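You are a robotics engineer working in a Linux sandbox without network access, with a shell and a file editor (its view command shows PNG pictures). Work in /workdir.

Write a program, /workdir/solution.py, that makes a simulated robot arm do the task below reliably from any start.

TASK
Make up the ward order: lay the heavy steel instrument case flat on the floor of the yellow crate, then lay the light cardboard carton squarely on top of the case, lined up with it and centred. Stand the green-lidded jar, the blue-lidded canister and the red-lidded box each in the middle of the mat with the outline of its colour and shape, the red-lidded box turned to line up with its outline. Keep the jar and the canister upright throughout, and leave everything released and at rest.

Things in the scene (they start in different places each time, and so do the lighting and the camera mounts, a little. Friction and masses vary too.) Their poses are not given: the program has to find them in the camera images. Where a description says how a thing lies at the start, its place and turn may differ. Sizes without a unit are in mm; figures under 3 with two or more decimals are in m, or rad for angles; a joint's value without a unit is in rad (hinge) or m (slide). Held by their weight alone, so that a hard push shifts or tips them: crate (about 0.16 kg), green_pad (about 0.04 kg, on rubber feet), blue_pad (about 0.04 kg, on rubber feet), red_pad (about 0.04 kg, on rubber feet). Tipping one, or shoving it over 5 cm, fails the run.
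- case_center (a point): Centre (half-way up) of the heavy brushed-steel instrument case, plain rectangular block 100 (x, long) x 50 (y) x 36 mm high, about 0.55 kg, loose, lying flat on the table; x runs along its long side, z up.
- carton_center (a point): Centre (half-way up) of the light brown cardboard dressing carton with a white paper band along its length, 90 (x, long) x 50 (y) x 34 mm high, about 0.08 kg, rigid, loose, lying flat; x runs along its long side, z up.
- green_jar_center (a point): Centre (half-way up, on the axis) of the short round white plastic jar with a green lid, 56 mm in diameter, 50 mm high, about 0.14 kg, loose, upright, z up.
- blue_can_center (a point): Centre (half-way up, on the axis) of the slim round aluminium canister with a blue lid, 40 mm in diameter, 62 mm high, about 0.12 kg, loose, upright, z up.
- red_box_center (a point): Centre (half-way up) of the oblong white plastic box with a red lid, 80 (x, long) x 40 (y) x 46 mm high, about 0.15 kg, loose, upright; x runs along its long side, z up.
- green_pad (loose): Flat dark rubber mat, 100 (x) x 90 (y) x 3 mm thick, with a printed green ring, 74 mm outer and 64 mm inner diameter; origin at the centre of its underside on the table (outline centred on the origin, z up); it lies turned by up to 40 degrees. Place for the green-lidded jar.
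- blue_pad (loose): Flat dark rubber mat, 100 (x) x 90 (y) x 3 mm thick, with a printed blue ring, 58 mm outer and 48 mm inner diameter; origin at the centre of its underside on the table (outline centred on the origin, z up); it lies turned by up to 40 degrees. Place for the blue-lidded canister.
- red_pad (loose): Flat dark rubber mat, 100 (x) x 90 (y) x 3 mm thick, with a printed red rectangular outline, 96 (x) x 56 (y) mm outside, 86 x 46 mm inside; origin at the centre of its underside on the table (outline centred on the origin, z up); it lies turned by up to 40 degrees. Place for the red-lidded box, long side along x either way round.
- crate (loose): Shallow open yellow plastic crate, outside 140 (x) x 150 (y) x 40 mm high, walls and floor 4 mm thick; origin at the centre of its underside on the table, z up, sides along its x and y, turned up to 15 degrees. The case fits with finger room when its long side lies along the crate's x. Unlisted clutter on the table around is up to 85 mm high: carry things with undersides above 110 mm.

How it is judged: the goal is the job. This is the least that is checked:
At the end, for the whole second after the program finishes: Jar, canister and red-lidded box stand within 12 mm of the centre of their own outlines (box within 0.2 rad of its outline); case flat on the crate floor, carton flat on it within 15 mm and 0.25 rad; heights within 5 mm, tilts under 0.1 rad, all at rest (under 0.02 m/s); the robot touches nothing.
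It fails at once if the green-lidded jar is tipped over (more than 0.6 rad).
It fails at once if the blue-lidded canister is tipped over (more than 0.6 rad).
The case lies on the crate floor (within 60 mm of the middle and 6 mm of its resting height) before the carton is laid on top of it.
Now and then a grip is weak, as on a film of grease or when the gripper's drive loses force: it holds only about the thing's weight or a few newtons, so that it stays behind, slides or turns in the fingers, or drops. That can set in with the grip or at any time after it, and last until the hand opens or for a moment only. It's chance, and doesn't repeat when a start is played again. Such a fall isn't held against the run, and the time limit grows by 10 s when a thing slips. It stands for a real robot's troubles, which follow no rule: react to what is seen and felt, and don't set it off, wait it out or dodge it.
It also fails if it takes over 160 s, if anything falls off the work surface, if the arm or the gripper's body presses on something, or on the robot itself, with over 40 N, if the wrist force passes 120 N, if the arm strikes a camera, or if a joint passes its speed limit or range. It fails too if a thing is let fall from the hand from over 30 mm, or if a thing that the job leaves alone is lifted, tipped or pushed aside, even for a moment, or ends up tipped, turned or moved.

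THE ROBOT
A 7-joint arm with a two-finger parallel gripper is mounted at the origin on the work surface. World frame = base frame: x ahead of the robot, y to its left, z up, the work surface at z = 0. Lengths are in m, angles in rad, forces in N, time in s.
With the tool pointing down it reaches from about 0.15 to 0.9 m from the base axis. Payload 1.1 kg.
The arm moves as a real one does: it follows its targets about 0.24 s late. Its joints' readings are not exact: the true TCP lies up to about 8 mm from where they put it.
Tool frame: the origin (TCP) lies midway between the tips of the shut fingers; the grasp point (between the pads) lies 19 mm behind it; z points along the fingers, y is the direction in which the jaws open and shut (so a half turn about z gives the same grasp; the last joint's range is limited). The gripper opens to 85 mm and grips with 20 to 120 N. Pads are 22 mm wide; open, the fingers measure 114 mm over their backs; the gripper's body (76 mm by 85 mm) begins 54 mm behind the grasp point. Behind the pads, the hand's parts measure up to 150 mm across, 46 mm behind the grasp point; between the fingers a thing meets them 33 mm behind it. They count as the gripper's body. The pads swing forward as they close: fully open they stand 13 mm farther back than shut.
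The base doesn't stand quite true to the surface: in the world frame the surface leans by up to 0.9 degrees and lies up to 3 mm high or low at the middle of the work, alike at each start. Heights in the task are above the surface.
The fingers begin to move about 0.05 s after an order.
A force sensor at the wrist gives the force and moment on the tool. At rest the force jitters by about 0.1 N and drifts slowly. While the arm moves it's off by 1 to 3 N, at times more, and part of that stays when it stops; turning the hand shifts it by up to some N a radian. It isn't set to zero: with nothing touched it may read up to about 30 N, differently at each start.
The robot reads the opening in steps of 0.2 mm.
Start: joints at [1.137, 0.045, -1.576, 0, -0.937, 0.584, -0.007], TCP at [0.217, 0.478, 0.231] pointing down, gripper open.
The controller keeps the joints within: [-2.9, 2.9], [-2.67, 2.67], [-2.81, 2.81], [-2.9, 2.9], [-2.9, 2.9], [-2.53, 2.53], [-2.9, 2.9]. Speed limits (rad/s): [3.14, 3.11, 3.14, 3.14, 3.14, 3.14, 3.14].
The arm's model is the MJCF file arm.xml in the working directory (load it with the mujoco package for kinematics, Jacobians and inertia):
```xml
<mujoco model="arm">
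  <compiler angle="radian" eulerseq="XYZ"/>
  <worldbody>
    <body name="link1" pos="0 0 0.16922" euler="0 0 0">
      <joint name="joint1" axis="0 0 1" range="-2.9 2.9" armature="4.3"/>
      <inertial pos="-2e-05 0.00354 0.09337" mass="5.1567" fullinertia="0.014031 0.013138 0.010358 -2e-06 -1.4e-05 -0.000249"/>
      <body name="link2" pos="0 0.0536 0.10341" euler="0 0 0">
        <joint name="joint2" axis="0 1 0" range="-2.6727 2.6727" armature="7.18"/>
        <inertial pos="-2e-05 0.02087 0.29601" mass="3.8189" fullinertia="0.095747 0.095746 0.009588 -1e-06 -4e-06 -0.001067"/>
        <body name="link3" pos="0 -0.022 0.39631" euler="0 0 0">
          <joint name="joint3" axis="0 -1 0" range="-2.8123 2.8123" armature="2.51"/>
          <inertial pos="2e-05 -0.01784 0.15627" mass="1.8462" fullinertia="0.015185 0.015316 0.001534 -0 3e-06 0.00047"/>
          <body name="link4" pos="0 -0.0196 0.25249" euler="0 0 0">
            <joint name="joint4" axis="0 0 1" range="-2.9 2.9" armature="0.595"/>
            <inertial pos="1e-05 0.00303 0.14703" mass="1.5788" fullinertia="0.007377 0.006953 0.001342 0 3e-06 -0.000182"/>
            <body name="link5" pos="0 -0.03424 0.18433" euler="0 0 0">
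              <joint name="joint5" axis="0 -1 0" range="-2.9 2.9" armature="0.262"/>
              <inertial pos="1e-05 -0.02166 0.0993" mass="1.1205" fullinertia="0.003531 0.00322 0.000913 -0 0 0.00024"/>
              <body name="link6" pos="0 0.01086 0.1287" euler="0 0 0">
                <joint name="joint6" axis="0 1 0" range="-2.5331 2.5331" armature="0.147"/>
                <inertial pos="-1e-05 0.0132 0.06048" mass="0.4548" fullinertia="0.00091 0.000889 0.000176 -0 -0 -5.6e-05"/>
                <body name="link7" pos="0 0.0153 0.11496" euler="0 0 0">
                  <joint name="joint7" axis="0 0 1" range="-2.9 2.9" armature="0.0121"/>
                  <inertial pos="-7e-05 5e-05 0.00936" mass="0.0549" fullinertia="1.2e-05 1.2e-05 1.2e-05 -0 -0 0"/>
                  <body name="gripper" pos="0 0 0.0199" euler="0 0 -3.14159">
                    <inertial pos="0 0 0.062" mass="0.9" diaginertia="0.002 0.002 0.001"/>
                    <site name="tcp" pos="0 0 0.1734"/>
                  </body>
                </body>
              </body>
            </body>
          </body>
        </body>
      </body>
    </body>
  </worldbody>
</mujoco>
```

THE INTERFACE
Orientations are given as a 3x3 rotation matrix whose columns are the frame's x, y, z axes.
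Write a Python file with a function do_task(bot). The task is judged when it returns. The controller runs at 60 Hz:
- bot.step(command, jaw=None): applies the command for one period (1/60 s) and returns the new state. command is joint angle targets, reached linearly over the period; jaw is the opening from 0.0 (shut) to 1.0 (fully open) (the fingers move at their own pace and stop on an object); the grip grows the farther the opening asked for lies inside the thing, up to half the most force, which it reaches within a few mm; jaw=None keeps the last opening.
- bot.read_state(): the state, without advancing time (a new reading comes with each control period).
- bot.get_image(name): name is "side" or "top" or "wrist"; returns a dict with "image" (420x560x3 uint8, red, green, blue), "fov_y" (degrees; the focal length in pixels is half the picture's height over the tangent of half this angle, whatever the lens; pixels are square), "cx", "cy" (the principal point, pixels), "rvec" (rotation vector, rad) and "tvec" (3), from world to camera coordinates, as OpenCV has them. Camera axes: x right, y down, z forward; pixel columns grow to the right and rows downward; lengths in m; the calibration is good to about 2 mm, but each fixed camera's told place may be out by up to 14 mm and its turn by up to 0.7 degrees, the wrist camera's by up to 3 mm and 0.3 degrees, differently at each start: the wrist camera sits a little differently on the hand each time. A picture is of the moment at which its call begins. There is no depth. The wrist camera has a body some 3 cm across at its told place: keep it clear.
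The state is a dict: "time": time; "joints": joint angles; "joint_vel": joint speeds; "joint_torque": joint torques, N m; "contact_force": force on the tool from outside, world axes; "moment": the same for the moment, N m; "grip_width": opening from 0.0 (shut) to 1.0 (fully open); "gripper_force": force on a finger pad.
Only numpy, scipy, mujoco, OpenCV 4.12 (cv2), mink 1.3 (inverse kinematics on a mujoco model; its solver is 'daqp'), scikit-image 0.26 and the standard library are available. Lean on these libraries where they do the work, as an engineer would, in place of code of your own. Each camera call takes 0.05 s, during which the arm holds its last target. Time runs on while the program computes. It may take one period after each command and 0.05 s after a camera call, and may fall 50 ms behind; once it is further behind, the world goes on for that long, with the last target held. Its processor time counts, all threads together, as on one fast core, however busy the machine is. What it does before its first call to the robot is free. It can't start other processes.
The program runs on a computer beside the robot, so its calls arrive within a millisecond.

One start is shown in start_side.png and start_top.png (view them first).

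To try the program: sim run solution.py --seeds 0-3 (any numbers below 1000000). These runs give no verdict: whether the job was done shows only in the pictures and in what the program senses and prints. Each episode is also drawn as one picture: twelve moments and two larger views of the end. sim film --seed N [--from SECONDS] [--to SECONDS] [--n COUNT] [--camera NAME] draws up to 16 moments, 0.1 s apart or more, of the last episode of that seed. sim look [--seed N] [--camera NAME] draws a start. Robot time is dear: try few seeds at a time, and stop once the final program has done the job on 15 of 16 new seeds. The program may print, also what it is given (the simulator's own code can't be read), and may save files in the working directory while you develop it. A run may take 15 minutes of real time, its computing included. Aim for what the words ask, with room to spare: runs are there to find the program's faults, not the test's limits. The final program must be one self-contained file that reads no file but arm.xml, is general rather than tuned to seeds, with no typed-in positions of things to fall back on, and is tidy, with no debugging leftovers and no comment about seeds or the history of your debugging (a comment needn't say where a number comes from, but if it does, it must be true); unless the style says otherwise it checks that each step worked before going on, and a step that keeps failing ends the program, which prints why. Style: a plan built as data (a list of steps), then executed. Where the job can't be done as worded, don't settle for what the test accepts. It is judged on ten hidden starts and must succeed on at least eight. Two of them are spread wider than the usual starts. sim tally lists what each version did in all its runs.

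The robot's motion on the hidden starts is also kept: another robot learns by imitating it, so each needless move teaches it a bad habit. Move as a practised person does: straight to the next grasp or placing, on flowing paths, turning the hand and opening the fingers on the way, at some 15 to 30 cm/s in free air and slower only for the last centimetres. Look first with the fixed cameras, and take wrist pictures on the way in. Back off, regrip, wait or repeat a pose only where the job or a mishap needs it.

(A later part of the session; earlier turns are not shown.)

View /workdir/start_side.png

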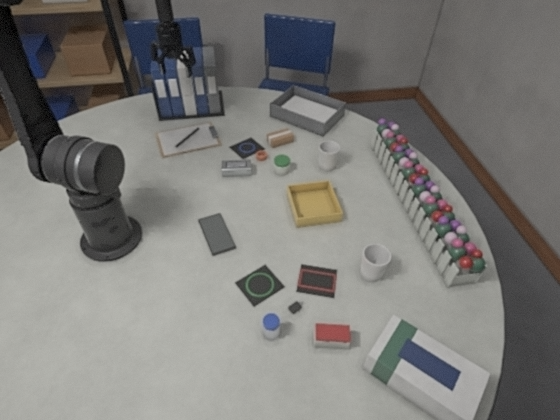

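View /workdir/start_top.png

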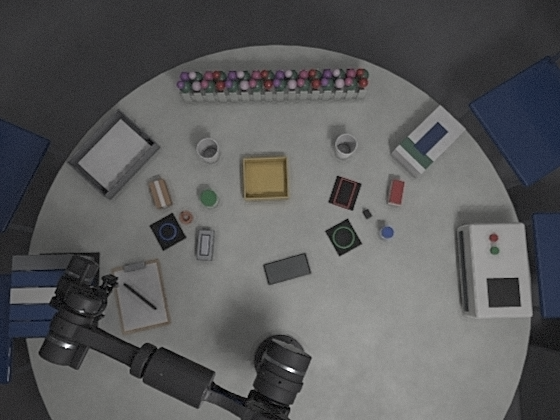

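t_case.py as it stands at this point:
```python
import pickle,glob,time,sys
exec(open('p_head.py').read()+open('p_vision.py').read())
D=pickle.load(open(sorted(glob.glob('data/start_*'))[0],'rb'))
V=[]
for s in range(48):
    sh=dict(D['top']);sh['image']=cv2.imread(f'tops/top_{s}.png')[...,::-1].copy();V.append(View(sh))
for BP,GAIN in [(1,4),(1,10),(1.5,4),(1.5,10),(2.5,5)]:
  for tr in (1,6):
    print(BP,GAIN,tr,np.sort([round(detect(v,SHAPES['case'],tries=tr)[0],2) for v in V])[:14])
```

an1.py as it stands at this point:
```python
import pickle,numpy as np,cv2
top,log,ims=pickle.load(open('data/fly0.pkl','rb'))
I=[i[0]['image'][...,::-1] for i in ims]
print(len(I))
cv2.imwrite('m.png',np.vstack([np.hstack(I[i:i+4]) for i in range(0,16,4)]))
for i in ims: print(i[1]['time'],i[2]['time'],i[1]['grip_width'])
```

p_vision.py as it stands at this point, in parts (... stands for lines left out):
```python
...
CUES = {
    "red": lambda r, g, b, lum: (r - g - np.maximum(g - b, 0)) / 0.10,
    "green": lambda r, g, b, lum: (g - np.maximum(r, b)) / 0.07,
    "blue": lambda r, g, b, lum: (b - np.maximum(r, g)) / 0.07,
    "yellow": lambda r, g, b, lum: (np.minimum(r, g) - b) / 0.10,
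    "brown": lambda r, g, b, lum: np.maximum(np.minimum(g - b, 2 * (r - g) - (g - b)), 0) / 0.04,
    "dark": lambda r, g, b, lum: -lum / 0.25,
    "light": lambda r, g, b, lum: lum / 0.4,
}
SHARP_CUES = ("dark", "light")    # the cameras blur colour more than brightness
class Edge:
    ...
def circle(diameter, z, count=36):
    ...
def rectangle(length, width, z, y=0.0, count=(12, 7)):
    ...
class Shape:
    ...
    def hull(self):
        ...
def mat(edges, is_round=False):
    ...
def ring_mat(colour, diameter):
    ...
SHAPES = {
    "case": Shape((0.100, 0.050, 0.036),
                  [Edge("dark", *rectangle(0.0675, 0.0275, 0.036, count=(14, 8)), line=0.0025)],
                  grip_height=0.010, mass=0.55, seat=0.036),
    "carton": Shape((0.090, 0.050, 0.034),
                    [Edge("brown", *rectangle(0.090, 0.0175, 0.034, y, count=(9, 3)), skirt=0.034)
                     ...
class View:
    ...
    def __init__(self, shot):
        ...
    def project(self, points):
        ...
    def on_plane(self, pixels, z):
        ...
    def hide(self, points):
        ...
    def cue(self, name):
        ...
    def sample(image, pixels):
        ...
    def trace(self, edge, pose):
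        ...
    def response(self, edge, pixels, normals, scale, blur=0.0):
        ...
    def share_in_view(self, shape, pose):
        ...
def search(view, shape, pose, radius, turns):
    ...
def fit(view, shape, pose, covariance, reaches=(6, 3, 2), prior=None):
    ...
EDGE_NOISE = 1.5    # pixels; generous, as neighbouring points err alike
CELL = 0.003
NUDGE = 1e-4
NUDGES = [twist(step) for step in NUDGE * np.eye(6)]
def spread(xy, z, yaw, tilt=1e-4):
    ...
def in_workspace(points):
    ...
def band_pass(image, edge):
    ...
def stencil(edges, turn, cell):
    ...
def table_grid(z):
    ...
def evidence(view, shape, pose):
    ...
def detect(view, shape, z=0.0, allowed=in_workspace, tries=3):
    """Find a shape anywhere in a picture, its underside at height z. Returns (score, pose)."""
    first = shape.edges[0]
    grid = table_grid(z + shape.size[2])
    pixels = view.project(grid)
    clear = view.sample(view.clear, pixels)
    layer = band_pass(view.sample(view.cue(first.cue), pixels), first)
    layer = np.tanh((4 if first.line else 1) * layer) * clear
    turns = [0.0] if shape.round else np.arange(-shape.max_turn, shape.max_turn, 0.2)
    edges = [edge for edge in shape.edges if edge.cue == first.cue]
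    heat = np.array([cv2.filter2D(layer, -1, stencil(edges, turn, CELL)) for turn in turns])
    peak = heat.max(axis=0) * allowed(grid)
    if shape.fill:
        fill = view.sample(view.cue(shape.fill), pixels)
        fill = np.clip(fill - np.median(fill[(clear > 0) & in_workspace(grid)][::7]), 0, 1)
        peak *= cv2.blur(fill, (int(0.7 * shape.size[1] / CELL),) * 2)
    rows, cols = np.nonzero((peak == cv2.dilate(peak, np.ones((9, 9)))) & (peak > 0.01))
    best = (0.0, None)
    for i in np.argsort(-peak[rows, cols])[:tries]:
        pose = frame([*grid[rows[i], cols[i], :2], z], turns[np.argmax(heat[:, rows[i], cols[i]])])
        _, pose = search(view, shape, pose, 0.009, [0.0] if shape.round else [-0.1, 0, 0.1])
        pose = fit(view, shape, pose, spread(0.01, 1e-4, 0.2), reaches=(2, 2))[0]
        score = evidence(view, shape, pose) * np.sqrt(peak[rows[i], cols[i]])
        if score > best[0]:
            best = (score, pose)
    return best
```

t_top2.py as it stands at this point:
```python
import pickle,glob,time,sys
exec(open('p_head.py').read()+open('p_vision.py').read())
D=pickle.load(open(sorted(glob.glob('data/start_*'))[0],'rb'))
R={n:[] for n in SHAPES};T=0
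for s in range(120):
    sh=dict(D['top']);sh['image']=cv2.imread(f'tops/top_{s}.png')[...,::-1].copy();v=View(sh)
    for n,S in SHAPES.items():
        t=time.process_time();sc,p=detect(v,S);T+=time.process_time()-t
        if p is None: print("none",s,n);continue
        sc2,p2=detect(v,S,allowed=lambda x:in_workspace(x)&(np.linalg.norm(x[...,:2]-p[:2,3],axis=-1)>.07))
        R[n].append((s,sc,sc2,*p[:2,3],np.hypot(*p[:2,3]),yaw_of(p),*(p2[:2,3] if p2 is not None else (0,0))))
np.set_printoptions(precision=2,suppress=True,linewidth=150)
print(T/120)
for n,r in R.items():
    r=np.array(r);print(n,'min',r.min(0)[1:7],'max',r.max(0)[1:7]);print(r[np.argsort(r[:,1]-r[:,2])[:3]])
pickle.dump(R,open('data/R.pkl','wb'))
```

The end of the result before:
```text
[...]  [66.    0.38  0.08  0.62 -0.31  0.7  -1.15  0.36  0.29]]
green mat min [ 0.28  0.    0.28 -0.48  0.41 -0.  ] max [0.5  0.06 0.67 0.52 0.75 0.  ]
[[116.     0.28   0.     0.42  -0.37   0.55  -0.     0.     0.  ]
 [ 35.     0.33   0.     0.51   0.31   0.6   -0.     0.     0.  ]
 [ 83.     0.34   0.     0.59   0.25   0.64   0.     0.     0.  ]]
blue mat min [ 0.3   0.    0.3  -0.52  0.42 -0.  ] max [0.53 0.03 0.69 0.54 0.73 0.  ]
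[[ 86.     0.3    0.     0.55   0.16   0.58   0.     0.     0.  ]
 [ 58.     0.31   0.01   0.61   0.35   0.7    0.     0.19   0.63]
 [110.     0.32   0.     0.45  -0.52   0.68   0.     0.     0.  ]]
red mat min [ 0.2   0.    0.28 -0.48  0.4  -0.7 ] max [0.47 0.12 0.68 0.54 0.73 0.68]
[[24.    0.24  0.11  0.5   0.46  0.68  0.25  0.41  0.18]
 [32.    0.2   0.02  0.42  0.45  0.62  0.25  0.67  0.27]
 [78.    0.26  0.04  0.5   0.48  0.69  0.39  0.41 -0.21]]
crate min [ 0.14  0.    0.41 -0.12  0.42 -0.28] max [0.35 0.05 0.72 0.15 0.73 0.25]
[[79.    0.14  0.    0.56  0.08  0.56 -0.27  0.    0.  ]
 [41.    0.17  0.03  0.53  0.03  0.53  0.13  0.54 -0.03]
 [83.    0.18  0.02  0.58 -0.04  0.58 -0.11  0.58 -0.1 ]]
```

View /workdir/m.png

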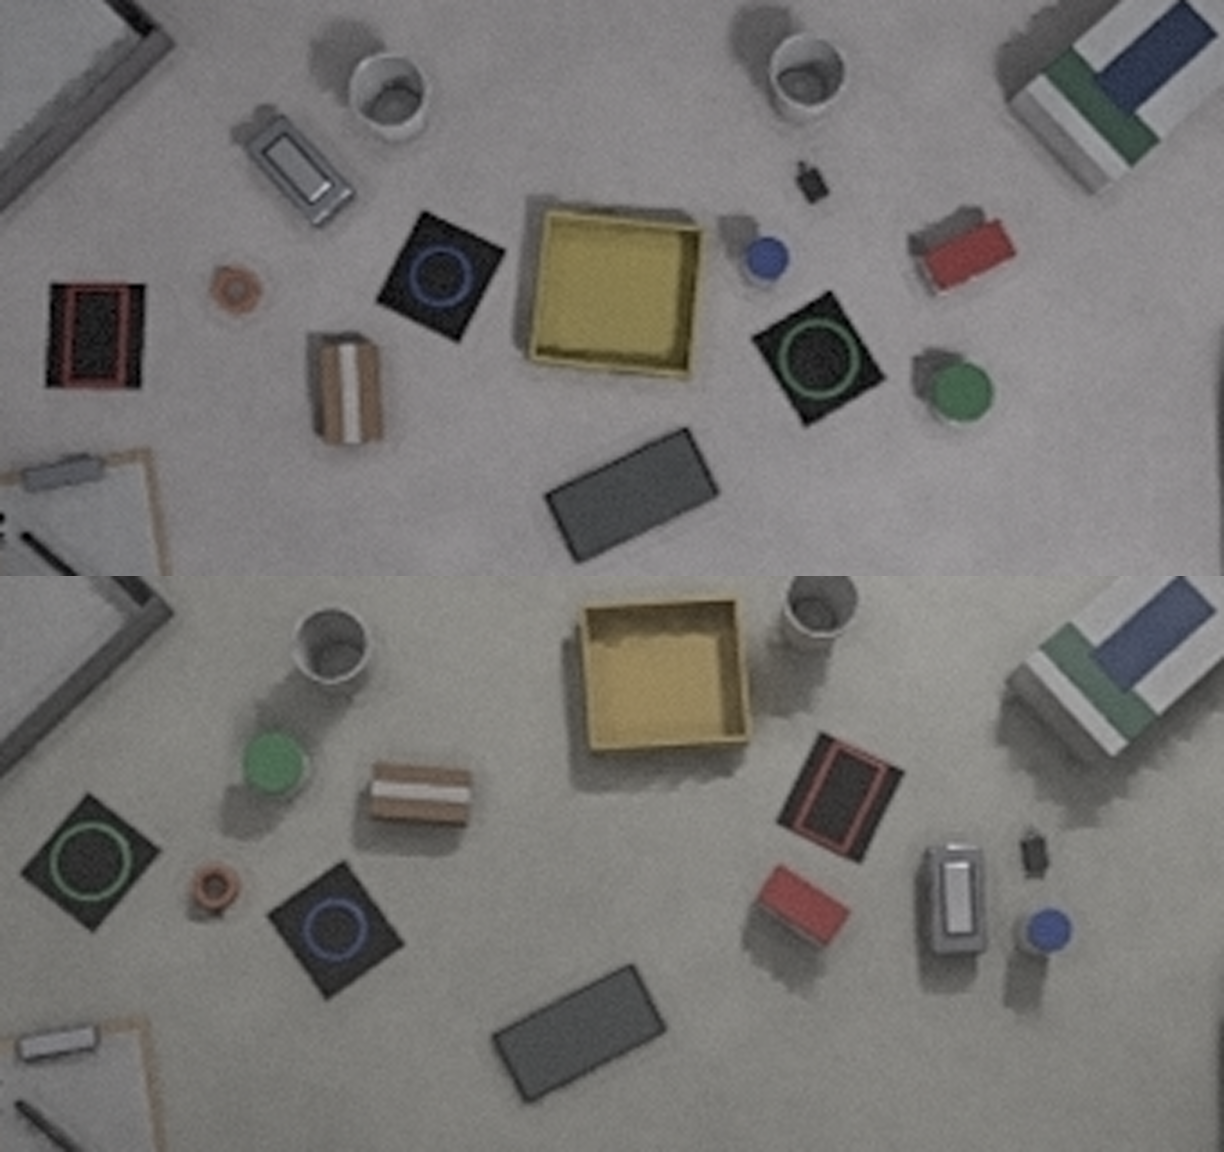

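```bash
cd /workdir; cat >> p_vision.py <<'E'
def hide_hand(view, tool, opening):
    """Mark the gripper's own parts in a wrist picture."""
    back = 0.013 * (opening / 0.085) ** 2
    view.hide(apply(tool, corners((-0.038, 0.038), (-0.06, 0.06), (-0.072, -0.080))))
    for side in (-1, 1):
        inner = side * opening / 2
        view.hide(apply(tool, corners((-0.012, 0.012), (inner, inner + side * 0.012), (-back, -0.05))))
        view.hide(apply(tool, corners((-0.02, 0.02), (inner - side * 0.004, side * 0.09), (-0.04 - back, -0.08))))


E
cat > t_wrist.py <<'E'
import pickle,glob,time,sys
exec(open('p_head.py').read()+open('p_vision.py').read())
np.set_printoptions(precision=1,suppress=True,linewidth=150)
top,log,ims=pickle.load(open('data/fly0.pkl','rb'))
m=mujoco.MjModel.from_xml_path('arm.xml');d=mujoco.MjData(m)
tv=View(top);P={n:detect(tv,S)[1] for n,S in SHAPES.items()}
out=[];obs={n:[] for n in SHAPES}
for k,(im,st,_) in enumerate(ims):
    d.qpos[:]=st['joints'];mujoco.mj_forward(m,d);T=np.eye(4);T[:3,3]=d.site_xpos[0];T[:3,:3]=d.site_xmat[0].reshape(3,3)
    v=View(im);hide_hand(v,T,st['grip_width']*.085);I=im['image'][...,::-1].copy();I[v.clear==0]//=2;I[v.clear==0,2]+=60
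    for n,S in SHAPES.items():
        if v.share_in_view(S,P[n])<.4: continue
        t=time.process_time();sc,p=search(v,S,P[n],.035,[0.]);t1=time.process_time()
        p,C,vis,mt=fit(v,S,p,spread(.02,.02,.1));t2=time.process_time()
        obs[n].append((k,v.eye,apply(p,np.array([0,0,S.size[2]])),f'{k} sc {sc:.2f} vis {vis:.2f} m {mt:.2f} {p[:3,3]*1e3} yaw {yaw_of(p):.3f} sd {np.sqrt(np.diag(C))[:3]*1e3} ms {(t1-t)*1e3:.0f} {(t2-t1)*1e3:.0f}',vis))
        for e in S.edges:
            for q in v.trace(e,p)[1]: cv2.circle(I,tuple(np.round(q).astype(int)),1,(255,255,0),-1)
    out.append(I)
for n,o in obs.items():
    print(n,P[n][:3,3]*1e3)
    A=np.zeros((3,3));b=np.zeros(3)
    for k,e,c,s,vis in o:
        print('  ',s)
        if vis>.9: u=(c-e)/np.linalg.norm(c-e);M=np.eye(3)-np.outer(u,u);A+=M;b+=M@e
    if np.linalg.matrix_rank(A,1e-4)==3: print('   tri',(np.linalg.solve(A,b)-[0,0,SHAPES[n].size[2]])*1e3)
cv2.imwrite('m.png',np.vstack([np.hstack(out[i:i+4]) for i in range(0,16,4)]))
E
OPENBLAS_NUM_THREADS=1 python t_wrist.py
```

View /workdir/m.png

```text
case [ 611.5 -326.2    0. ]
   6 sc 0.81 vis 1.00 m 1.00 [ 597.7 -328.1   -8.2] yaw -1.349 sd [0.8 1.1 2.3] ms 5 2
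   7 sc 0.92 vis 1.00 m 1.00 [ 597.7 -325.5   -7.8] yaw -1.349 sd [0.5 0.7 2.4] ms 6 2
   8 sc 0.72 vis 1.00 m 1.00 [ 598.6 -324.6   -9.9] yaw -1.353 sd [0.3 0.3 2.2] ms 6 2
   10 sc 0.74 vis 1.00 m 1.00 [ 599.  -323.    -8.6] yaw -1.353 sd [0.4 0.4 1.7] ms 5 2
   11 sc 0.53 vis 1.00 m 0.66 [ 603.1 -341.2  -10.5] yaw -1.353 sd [0.6 0.3 3.3] ms 6 2
   12 sc 0.53 vis 1.00 m 0.70 [ 603.1 -341.2  -10.6] yaw -1.354 sd [0.6 0.2 3.3] ms 6 2
   13 sc 0.54 vis 1.00 m 0.66 [ 603.1 -341.2  -11. ] yaw -1.352 sd [0.6 0.3 3.3] ms 6 2
   14 sc 0.49 vis 0.98 m 0.65 [ 603.1 -341.2  -10.9] yaw -1.354 sd [0.6 0.3 3.4] ms 6 2
   15 sc 0.47 vis 0.57 m 1.00 [ 598.9 -322.2  -10.6] yaw -1.352 sd [0.9 0.4 3.7] ms 6 2
   tri [ 599.4 -331.4  -22.5]
carton [ 356.  -267.8    0. ]
jar [ 468.4 -322.1   -0. ]
   8 sc 0.60 vis 0.61 m 1.00 [ 451.3 -321.1  -13.8] yaw 0.000 sd [1.5 0.4 4.2] ms 3 1
   9 sc 0.97 vis 1.00 m 1.00 [ 454.4 -320.9  -12.4] yaw 0.000 sd [0.4 0.3 2. ] ms 5 2
   10 sc 0.50 vis 0.50 m 0.89 [ 452.5 -318.8  -10.1] yaw 0.000 sd [2.  0.7 5.1] ms 3 2
canister [ 473.  -221.3   -0. ]
   9 sc 0.99 vis 1.00 m 1.00 [ 457.9 -216.3  -14.9] yaw 0.000 sd [0.5 1.2 2.9] ms 3 2
box [542.6 139.8  -0. ]
   1 sc 0.50 vis 0.50 m 1.00 [527.9 132.1 -10.2] yaw 1.098 sd [3.2 1.4 5.6] ms 5 2
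   2 sc 0.73 vis 0.71 m 1.00 [526.1 132.5 -10.5] yaw 1.096 sd [1.4 0.4 4.2] ms 4 2
   3 sc 0.83 vis 0.84 m 1.00 [524.3 133.9 -12.6] yaw 1.103 sd [0.6 0.7 2.4] ms 4 2
   4 sc 0.25 vis 0.18 m 1.00 [529.6 131.9   1.3] yaw 1.102 sd [ 3.3 10.1 17.1] ms 5 2
green mat [656.2 293.2  -0. ]
   1 sc 0.77 vis 1.00 m 1.00 [639.2 286.3  -8.9] yaw 0.000 sd [0.4 0.3 1.3] ms 7 3
   2 sc 0.74 vis 0.83 m 1.00 [638.  287.7  -8.5] yaw 0.000 sd [0.3 0.3 1.5] ms 7 3
   3 sc 0.78 vis 1.00 m 1.00 [637.2 288.8  -8.3] yaw 0.000 sd [0.2 0.6 1.3] ms 7 3
   4 sc 0.45 vis 0.61 m 1.00 [636.7 289.4  -5.6] yaw 0.000 sd [0.5 1.9 2.9] ms 7 3
   tri [637.5 286.9  -3.3]
blue mat [438.  377.5  -0. ]
   0 sc 0.92 vis 1.00 m 1.00 [422.  366.2  -6.7] yaw 0.000 sd [0.3 0.5 2.3] ms 8 3
   1 sc 0.83 vis 0.89 m 1.00 [419.9 367.8  -5.1] yaw 0.000 sd [1.1 0.4 2.3] ms 6 2
   2 sc 0.44 vis 0.72 m 0.71 [418.5 369.3  -5.2] yaw 0.000 sd [1.8 1.5 3.1] ms 7 3
   3 sc 0.26 vis 0.33 m 0.67 [420.  367.3  -0.9] yaw 0.000 sd [ 7.3  9.3 12.7] ms 7 3
red mat [460.1 220.5  -0. ]
   0 sc 0.55 vis 0.65 m 0.96 [446.3 210.5  -4.6] yaw -0.264 sd [1.  1.6 2.9] ms 6 3
   1 sc 0.30 vis 0.32 m 1.00 [447.  213.8   3.3] yaw -0.267 sd [ 1.8  4.  11.6] ms 6 2
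   2 sc 0.36 vis 0.43 m 1.00 [443.3 212.1  -7.8] yaw -0.267 sd [1.7 0.7 4.9] ms 6 2
   3 sc 0.29 vis 0.36 m 0.85 [443.5 213.2  -6.5] yaw -0.264 sd [2.3 1.1 4.9] ms 6 2
crate [659.4 -36.3  -0. ]
   3 sc 0.48 vis 0.56 m 0.89 [642.6 -36.4  -0. ] yaw -0.235 sd [ 0.5  6.9 18.8] ms 4 2
   4 sc 0.72 vis 0.94 m 1.00 [642.2 -40.  -10.7] yaw -0.241 sd [0.3 0.4 0.9] ms 4 2
   5 sc 0.55 vis 0.69 m 1.00 [641.5 -39.4 -11.2] yaw -0.238 sd [0.4 0.3 1.2] ms 5 2
   6 sc 0.42 vis 0.52 m 0.92 [639.5 -36.1   0.1] yaw -0.240 sd [ 1.9  5.4 19.2] ms 4 2
```

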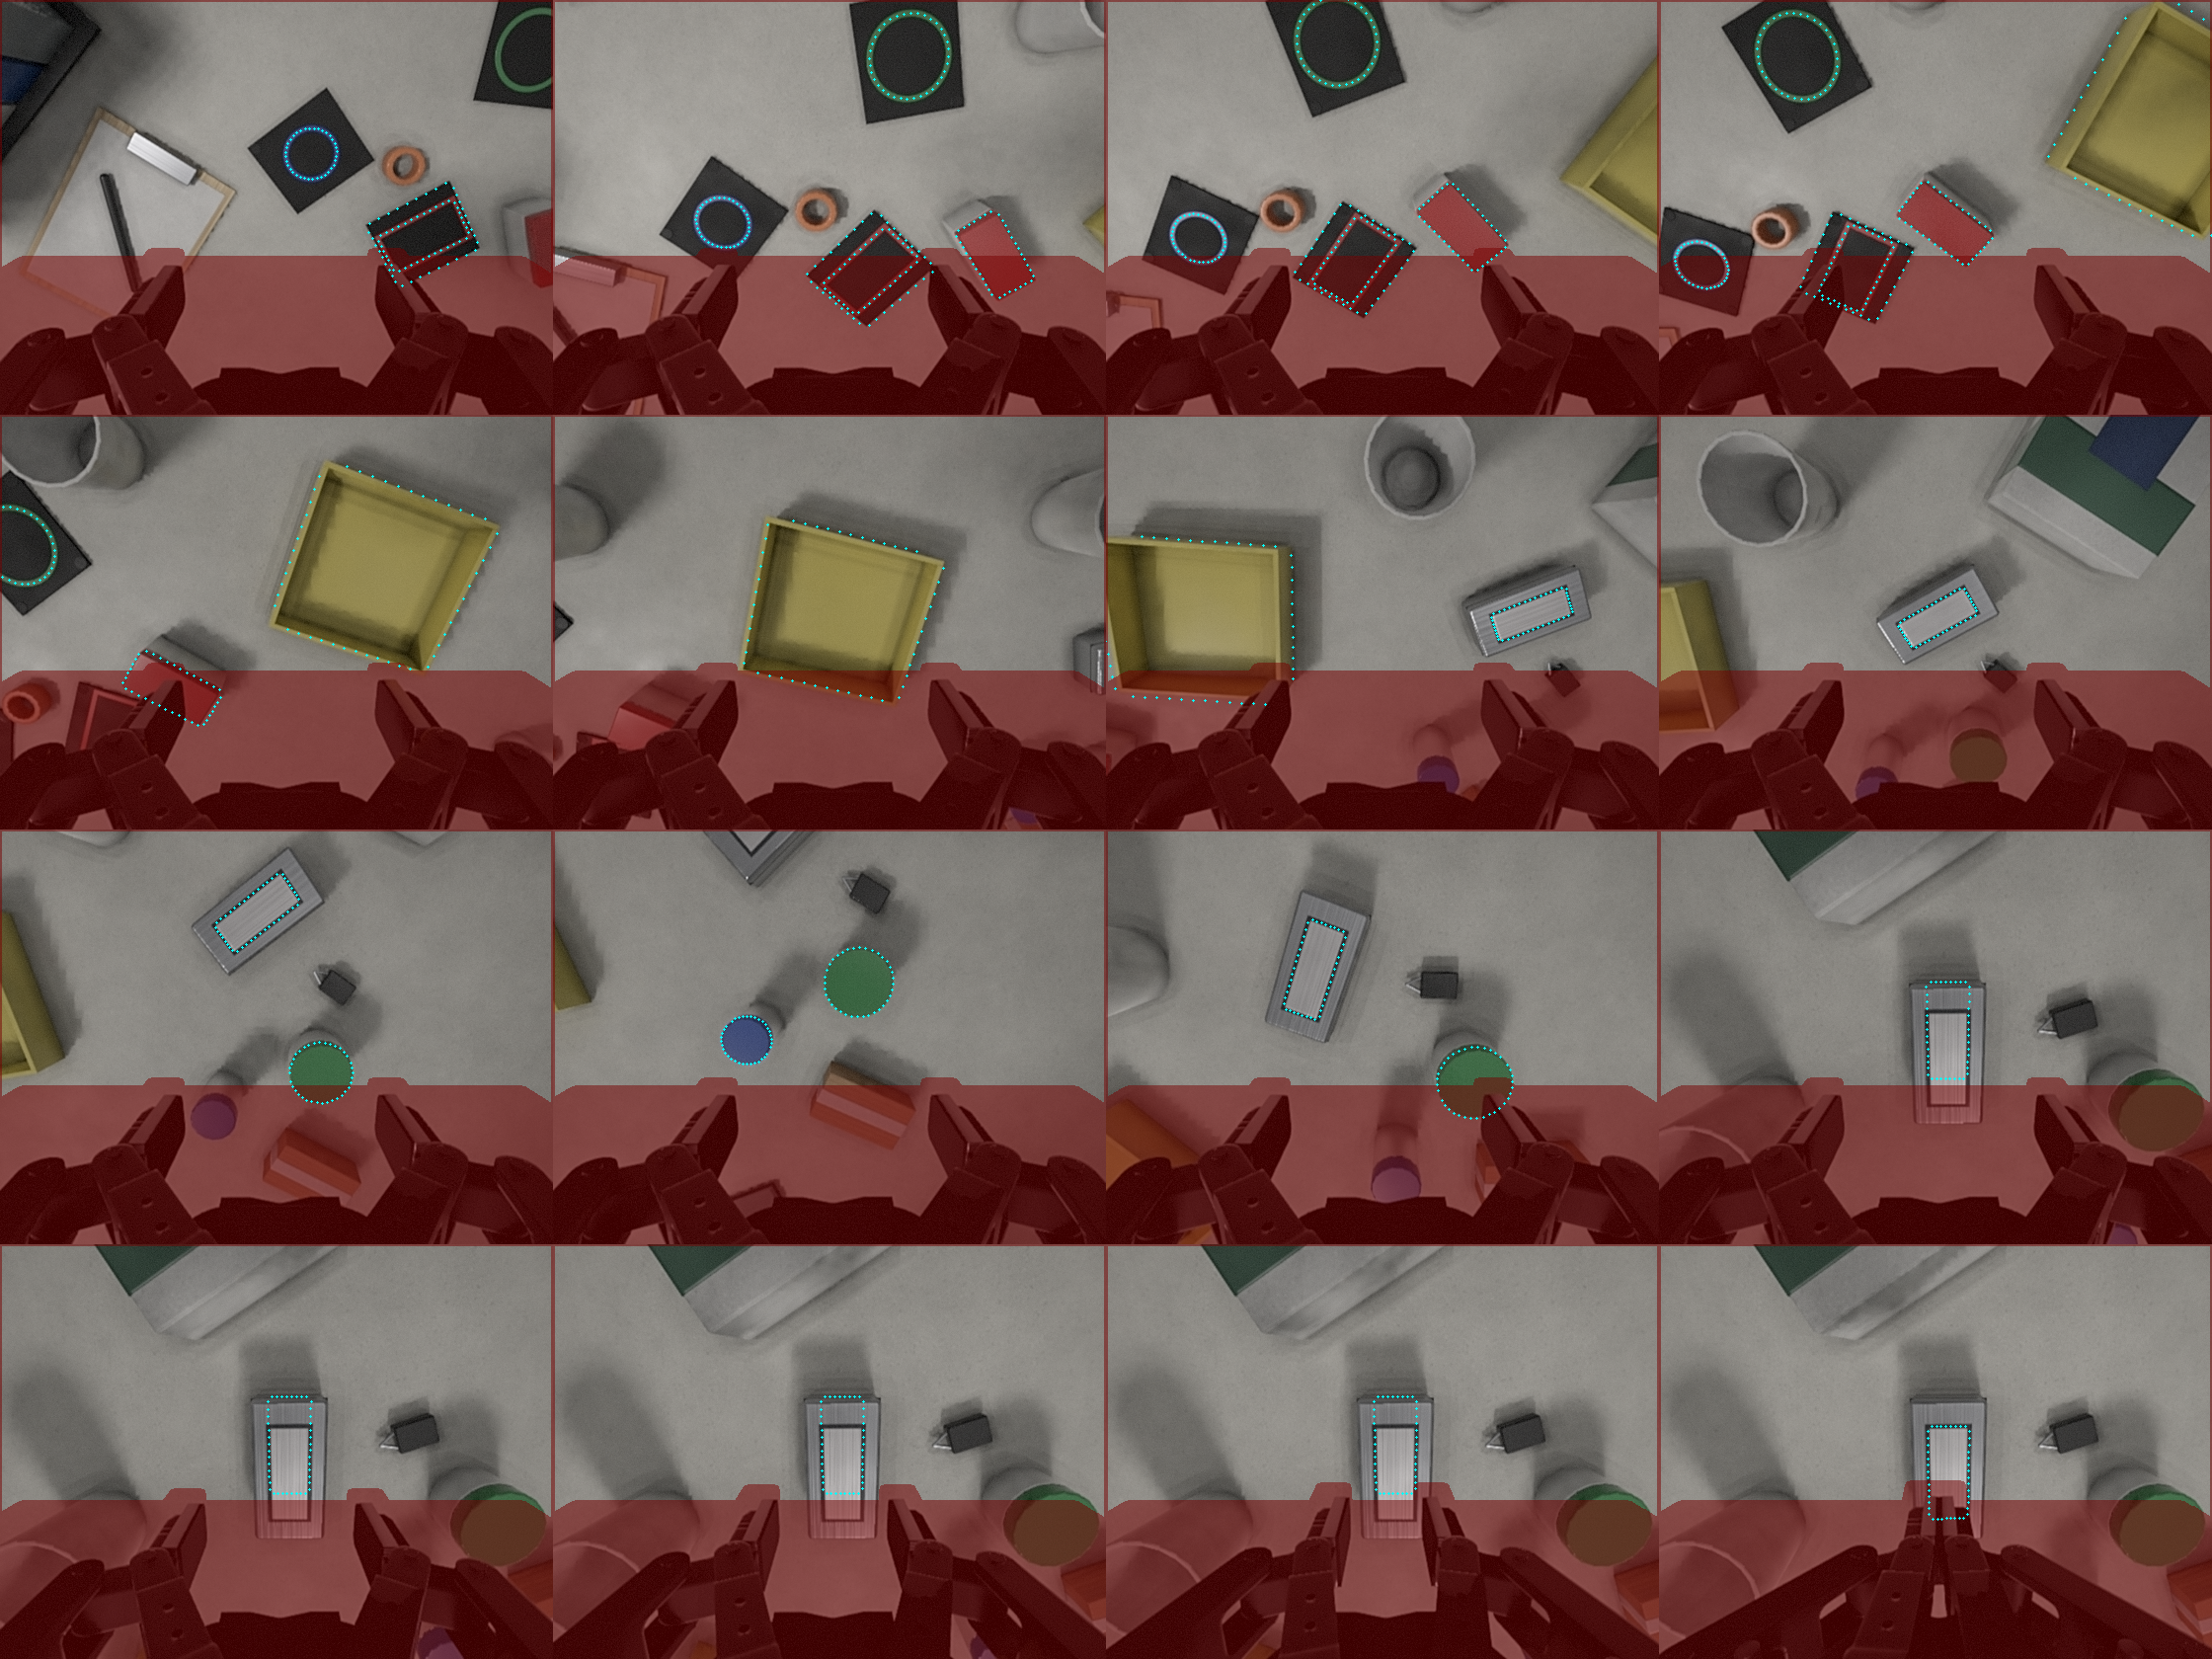

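```bash
cd /workdir; python - <<'E'
s=open('p_vision.py').read()
s=s.replace('corners((-0.038, 0.038), (-0.06, 0.06), (-0.072, -0.080))','corners((-0.02, 0.02), (-0.06, 0.06), (-0.08, -0.09))').replace('corners((-0.02, 0.02), (inner - side * 0.004, side * 0.09), (-0.04 - back, -0.08))','corners((-0.018, 0.018), (inner - side * 0.002, side * 0.09),\n                                      (-0.04 - back, -0.08))')
open('p_vision.py','w').write(s)
E
cat > t_case.py <<'E'
import pickle,glob,time,sys
src=open('p_head.py').read()+open('p_vision.py').read()
src=src.replace("        if score > best[0]:\n            best = (score, pose)\n    return best","        print(grid[rows[i],cols[i]].round(3),peak[rows[i],cols[i]],pose[:2,3].round(3),yaw_of(pose),score);global H;H=(layer,peak)\n    return best")
exec(src)
D=pickle.load(open(sorted(glob.glob('data/start_*'))[0],'rb'))
o=[]
for s in (109,88,42):
    sh=dict(D['top']);sh['image']=cv2.imread(f'tops/top_{s}.png')[...,::-1].copy();print(s);detect(View(sh),SHAPES['case'],tries=6)
    o.append(np.hstack([H[0]*127+128,H[1]*400]))
cv2.imwrite('m.png',cv2.resize(np.vstack(o),None,fx=2,fy=2))
E
python t_case.py;OPENBLAS_NUM_THREADS=1 python t_wrist.py | head -24; python t_case.py >/dev/null
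```

View /workdir/m.png

```text
109
[0.287 0.047 0.036] 0.3887944 [0.287 0.047] 0.4277843793413065 0.11118866
[ 0.332 -0.055  0.036] 0.3786746 [ 0.33  -0.056] 0.41635898057469534 -0.1236581
[ 0.302 -0.559  0.036] 0.3665208 [ 0.298 -0.557] -0.049686857786945995 -0.302859
[ 0.326 -0.559  0.036] 0.36627087 [ 0.329 -0.558] -0.0154253699541219 -0.1921456
[0.62  0.302 0.036] 0.36509234 [0.62  0.302] 0.7164441043932548 0.4197944
[ 0.218 -0.556  0.036] 0.3493245 [ 0.218 -0.553] -0.03945118793495608 -0.3262802
88
[0.515 0.479 0.036] 0.43025145 [0.522 0.467] 0.34752383256205116 0.17710204
[ 0.32  -0.076  0.036] 0.3824111 [ 0.319 -0.076] 0.2278699870473221 0.09371054
[0.293 0.032 0.036] 0.37352723 [0.294 0.032] 0.22769923915111084 0.14589794
[ 0.638 -0.454  0.036] 0.34718096 [ 0.638 -0.457] 0.7354190513310942 -0.094597585
[0.539 0.473 0.036] 0.3359058 [0.541 0.474] 0.3425280978650471 0.058081646
[ 0.461 -0.16   0.036] 0.32370356 [ 0.456 -0.158] -0.6443031656900607 -0.14781627
42
[ 0.461 -0.31   0.036] 0.48761728 [ 0.463 -0.311] 0.009343176931115183 0.37765515
[ 0.443 -0.31   0.036] 0.35056946 [ 0.441 -0.311] 0.0472766662073506 0.12996922
[ 0.368 -0.007  0.036] 0.34568143 [ 0.369 -0.007] 0.4336235332445394 0.09820995
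[0.32  0.095 0.036] 0.33656055 [0.32  0.093] 0.45987414212357075 0.12917198
[ 0.623 -0.448  0.036] 0.32779166 [ 0.62  -0.451] 0.7327345598644115 0.03642377
[ 0.641 -0.433  0.036] 0.30700597 [ 0.644 -0.433] 0.7292036732051027 -0.084597155
case [ 611.5 -326.2    0. ]
   6 sc 0.81 vis 1.00 m 1.00 [ 597.7 -328.1   -8.2] yaw -1.349 sd [0.8 1.1 2.3] ms 5 2
   7 sc 0.92 vis 1.00 m 1.00 [ 597.7 -325.5   -7.8] yaw -1.349 sd [0.5 0.7 2.4] ms 5 2
   8 sc 0.72 vis 1.00 m 1.00 [ 598.6 -324.6   -9.9] yaw -1.353 sd [0.3 0.3 2.2] ms 5 2
   10 sc 0.74 vis 1.00 m 1.00 [ 599.  -323.    -8.6] yaw -1.353 sd [0.4 0.4 1.7] ms 5 2
   11 sc 0.72 vis 1.00 m 1.00 [ 599.1 -322.8   -7.3] yaw -1.350 sd [0.6 0.2 1.5] ms 6 2
   12 sc 0.76 vis 1.00 m 1.00 [ 599.1 -322.8   -7.3] yaw -1.351 sd [0.6 0.2 1.5] ms 6 2
   13 sc 0.76 vis 1.00 m 1.00 [ 599.1 -322.8   -7.3] yaw -1.351 sd [0.6 0.2 1.5] ms 6 2
   14 sc 0.61 vis 0.86 m 1.00 [ 599.  -322.9   -6.9] yaw -1.346 sd [0.6 0.2 1.6] ms 6 2
   15 sc 0.47 vis 0.57 m 1.00 [ 598.9 -322.2  -10.6] yaw -1.352 sd [0.9 0.4 3.7] ms 6 2
   tri [ 599.2 -325.    -2.3]
carton [ 356.  -267.8    0. ]
   8 sc 0.36 vis 0.35 m 0.94 [ 341.  -268.    -3.1] yaw 0.621 sd [3.5 5.6 9.9] ms 4 2
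   9 sc 0.93 vis 0.98 m 0.96 [ 340.7 -267.1   -5.7] yaw 0.624 sd [1.  1.2 2.3] ms 5 2
jar [ 468.4 -322.1   -0. ]
   7 sc 0.45 vis 0.50 m 1.00 [ 448.1 -321.5  -16. ] yaw 0.000 sd [6.1 1.  8.6] ms 3 2
   8 sc 0.98 vis 1.00 m 1.00 [ 451.4 -321.1  -13.4] yaw 0.000 sd [1.1 0.4 2.2] ms 3 2
   9 sc 0.97 vis 1.00 m 1.00 [ 454.4 -320.9  -12.4] yaw 0.000 sd [0.4 0.3 2. ] ms 3 2
   10 sc 0.70 vis 0.69 m 0.92 [ 451.4 -318.6  -12.8] yaw 0.000 sd [1.1 0.6 2.4] ms 3 2
   11 sc 0.51 vis 0.53 m 0.89 [ 459.7 -321.5   -2.5] yaw 0.000 sd [3.1 1.  3.9] ms 3 2
   12 sc 0.44 vis 0.44 m 0.88 [ 462.5 -322.1    0.6] yaw 0.000 sd [4.4 1.2 5.3] ms 3 2
   13 sc 0.40 vis 0.39 m 0.86 [ 462.2 -321.9   -0.1] yaw 0.000 sd [5.6 1.6 7. ] ms 3 1
   tri [ 455.6 -321.2   -4.5]
canister [ 473.  -221.3   -0. ]
[ WARN:0@0.906] global loadsave.cpp:1063 imwrite_ Unsupported depth image for selected encoder is fallbacked to CV_8U.
[ WARN:0@0.822] global loadsave.cpp:1063 imwrite_ Unsupported depth image for selected encoder is fallbacked to CV_8U.
```

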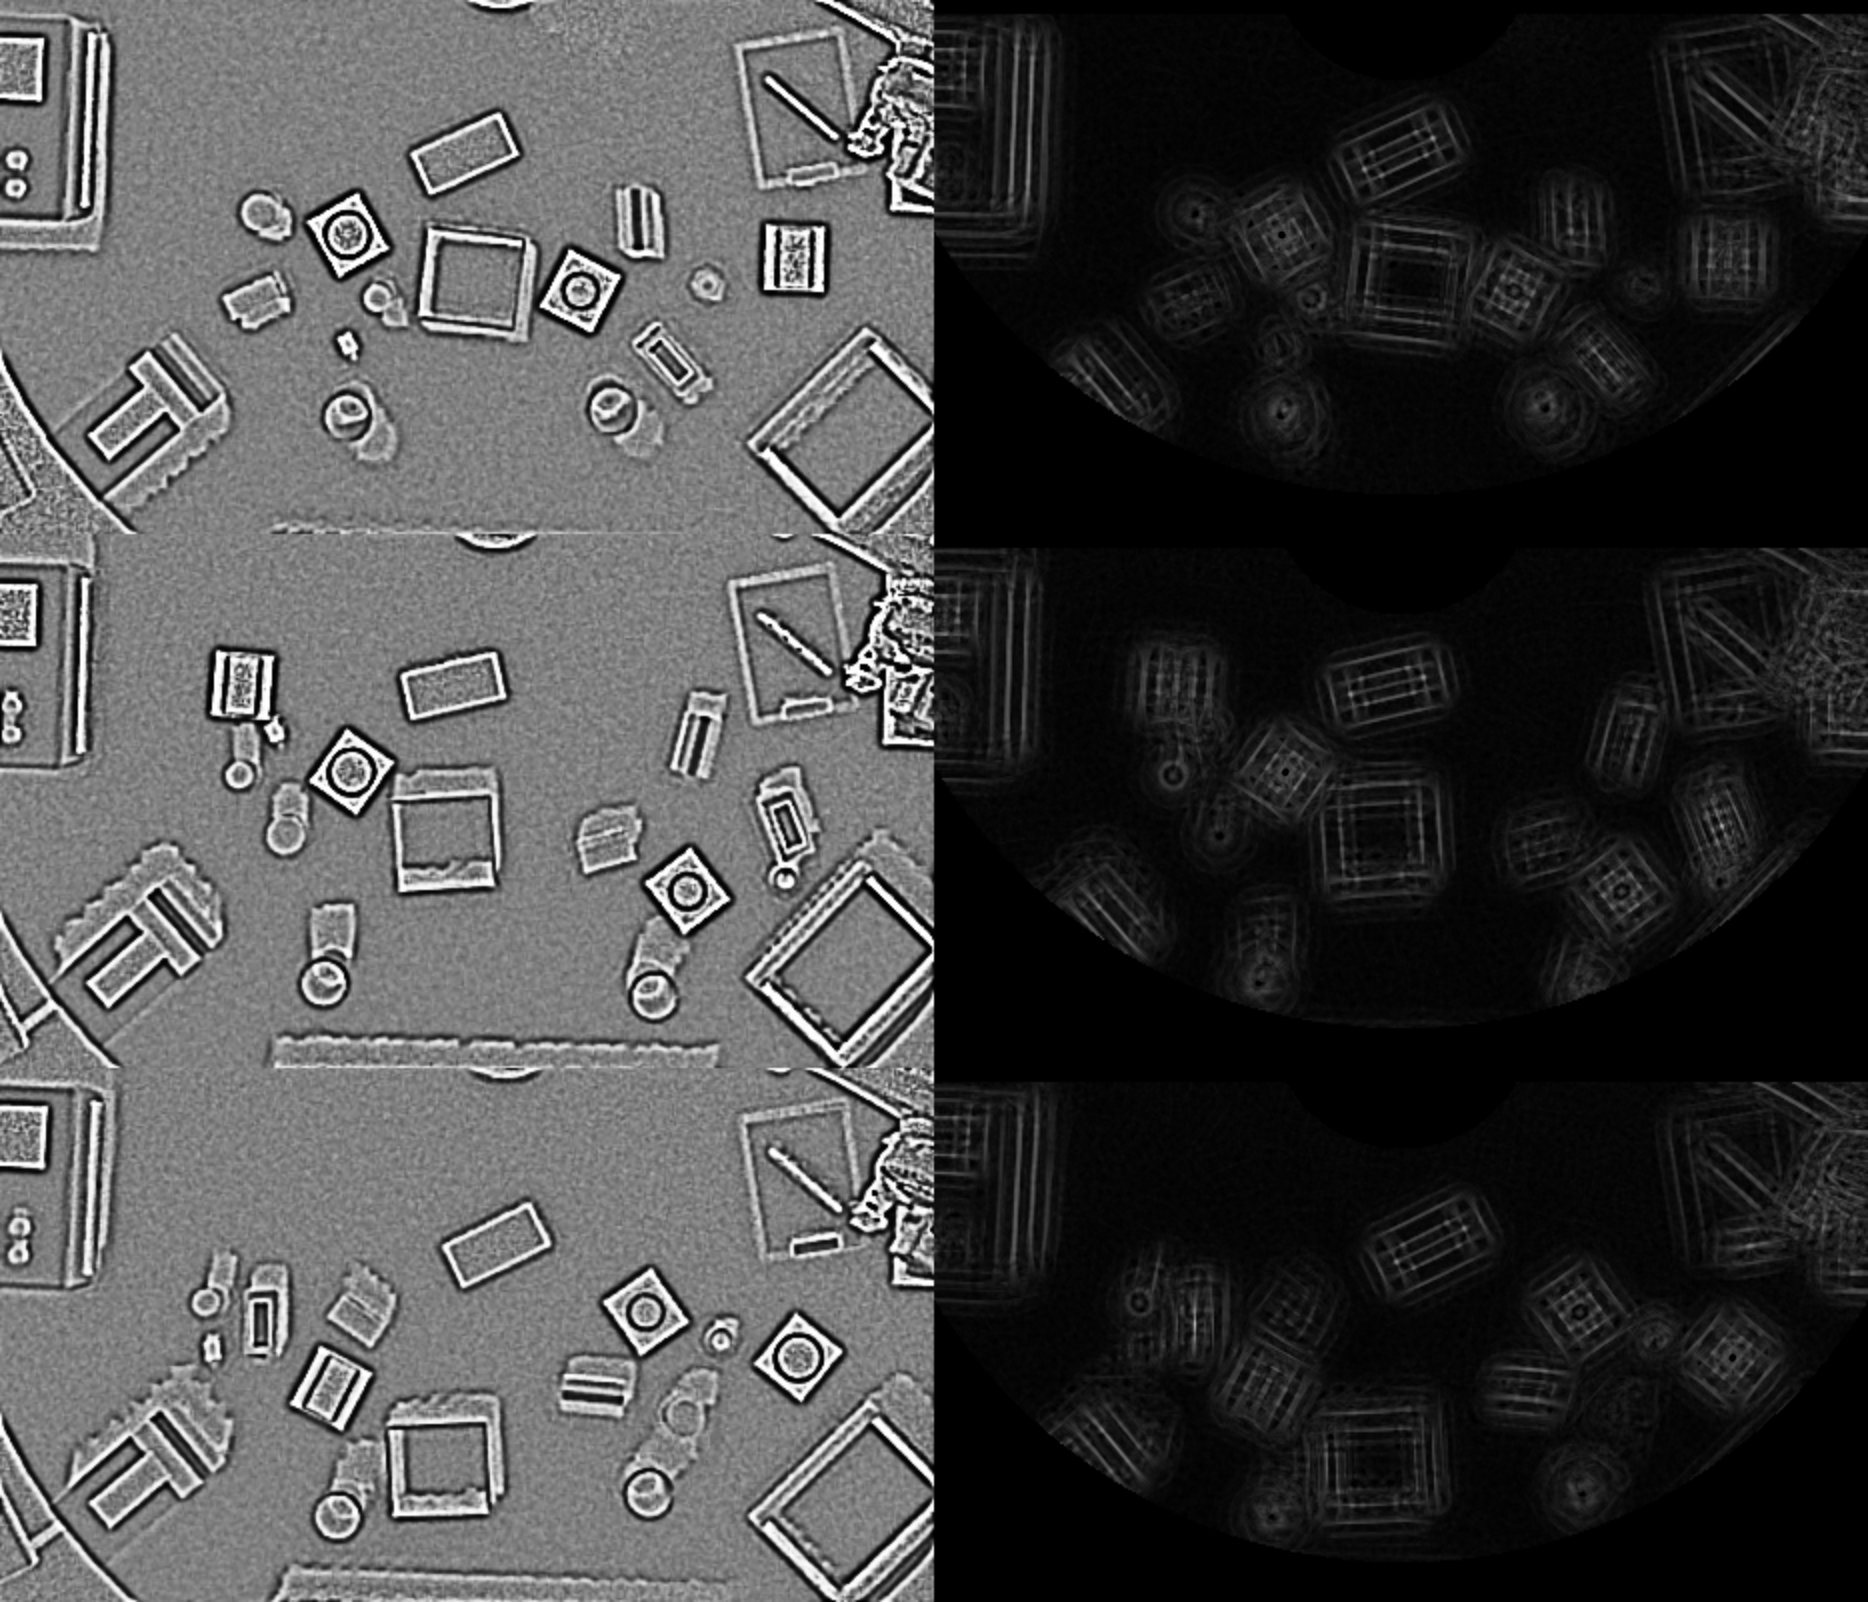

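```bash
cd /workdir; cat > t_case2.py <<'E'
import pickle,glob,time,sys
exec(open('p_head.py').read()+open('p_vision.py').read())
D=pickle.load(open(sorted(glob.glob('data/start_*'))[0],'rb'));R=pickle.load(open('data/R.pkl','rb'))['case']
o=[]
R={int(r[0]):r for r in R}
order=sorted(R,key=lambda s:R[s][1])
for s in order[:18]+order[-6:]:
    sh=dict(D['top']);sh['image']=cv2.imread(f'tops/top_{s}.png')[...,::-1].copy();v=View(sh)
    r=R[s];p=frame([r[3],r[4],0],r[6])
    if s==109:p=frame([.62,.302,0],.716)
    if s==88:p=frame([.517,.478,0],.347)
    g=np.stack(np.meshgrid(np.arange(-.07,.07,.0004),np.arange(-.045,.045,.0004),[.036]),-1)[:,:,0]
    I=cv2.remap(sh['image'][...,::-1].copy(),v.project(apply(p,g)).astype(np.float32),None,cv2.INTER_CUBIC)
    for q in SHAPES['case'].edges[0].points[::2]: cv2.circle(I,(int((q[0]+.07)/.0004),int((q[1]+.045)/.0004)),1,(0,0,255),-1)
    cv2.putText(I,f'{s} {r[1]:.2f}',(5,20),0,.6,(0,255,255));o.append(I)
cv2.imwrite('m.png',np.vstack([np.hstack(o[i:i+4]) for i in range(0,24,4)]))
E
python t_case2.py
```

View /workdir/m.png

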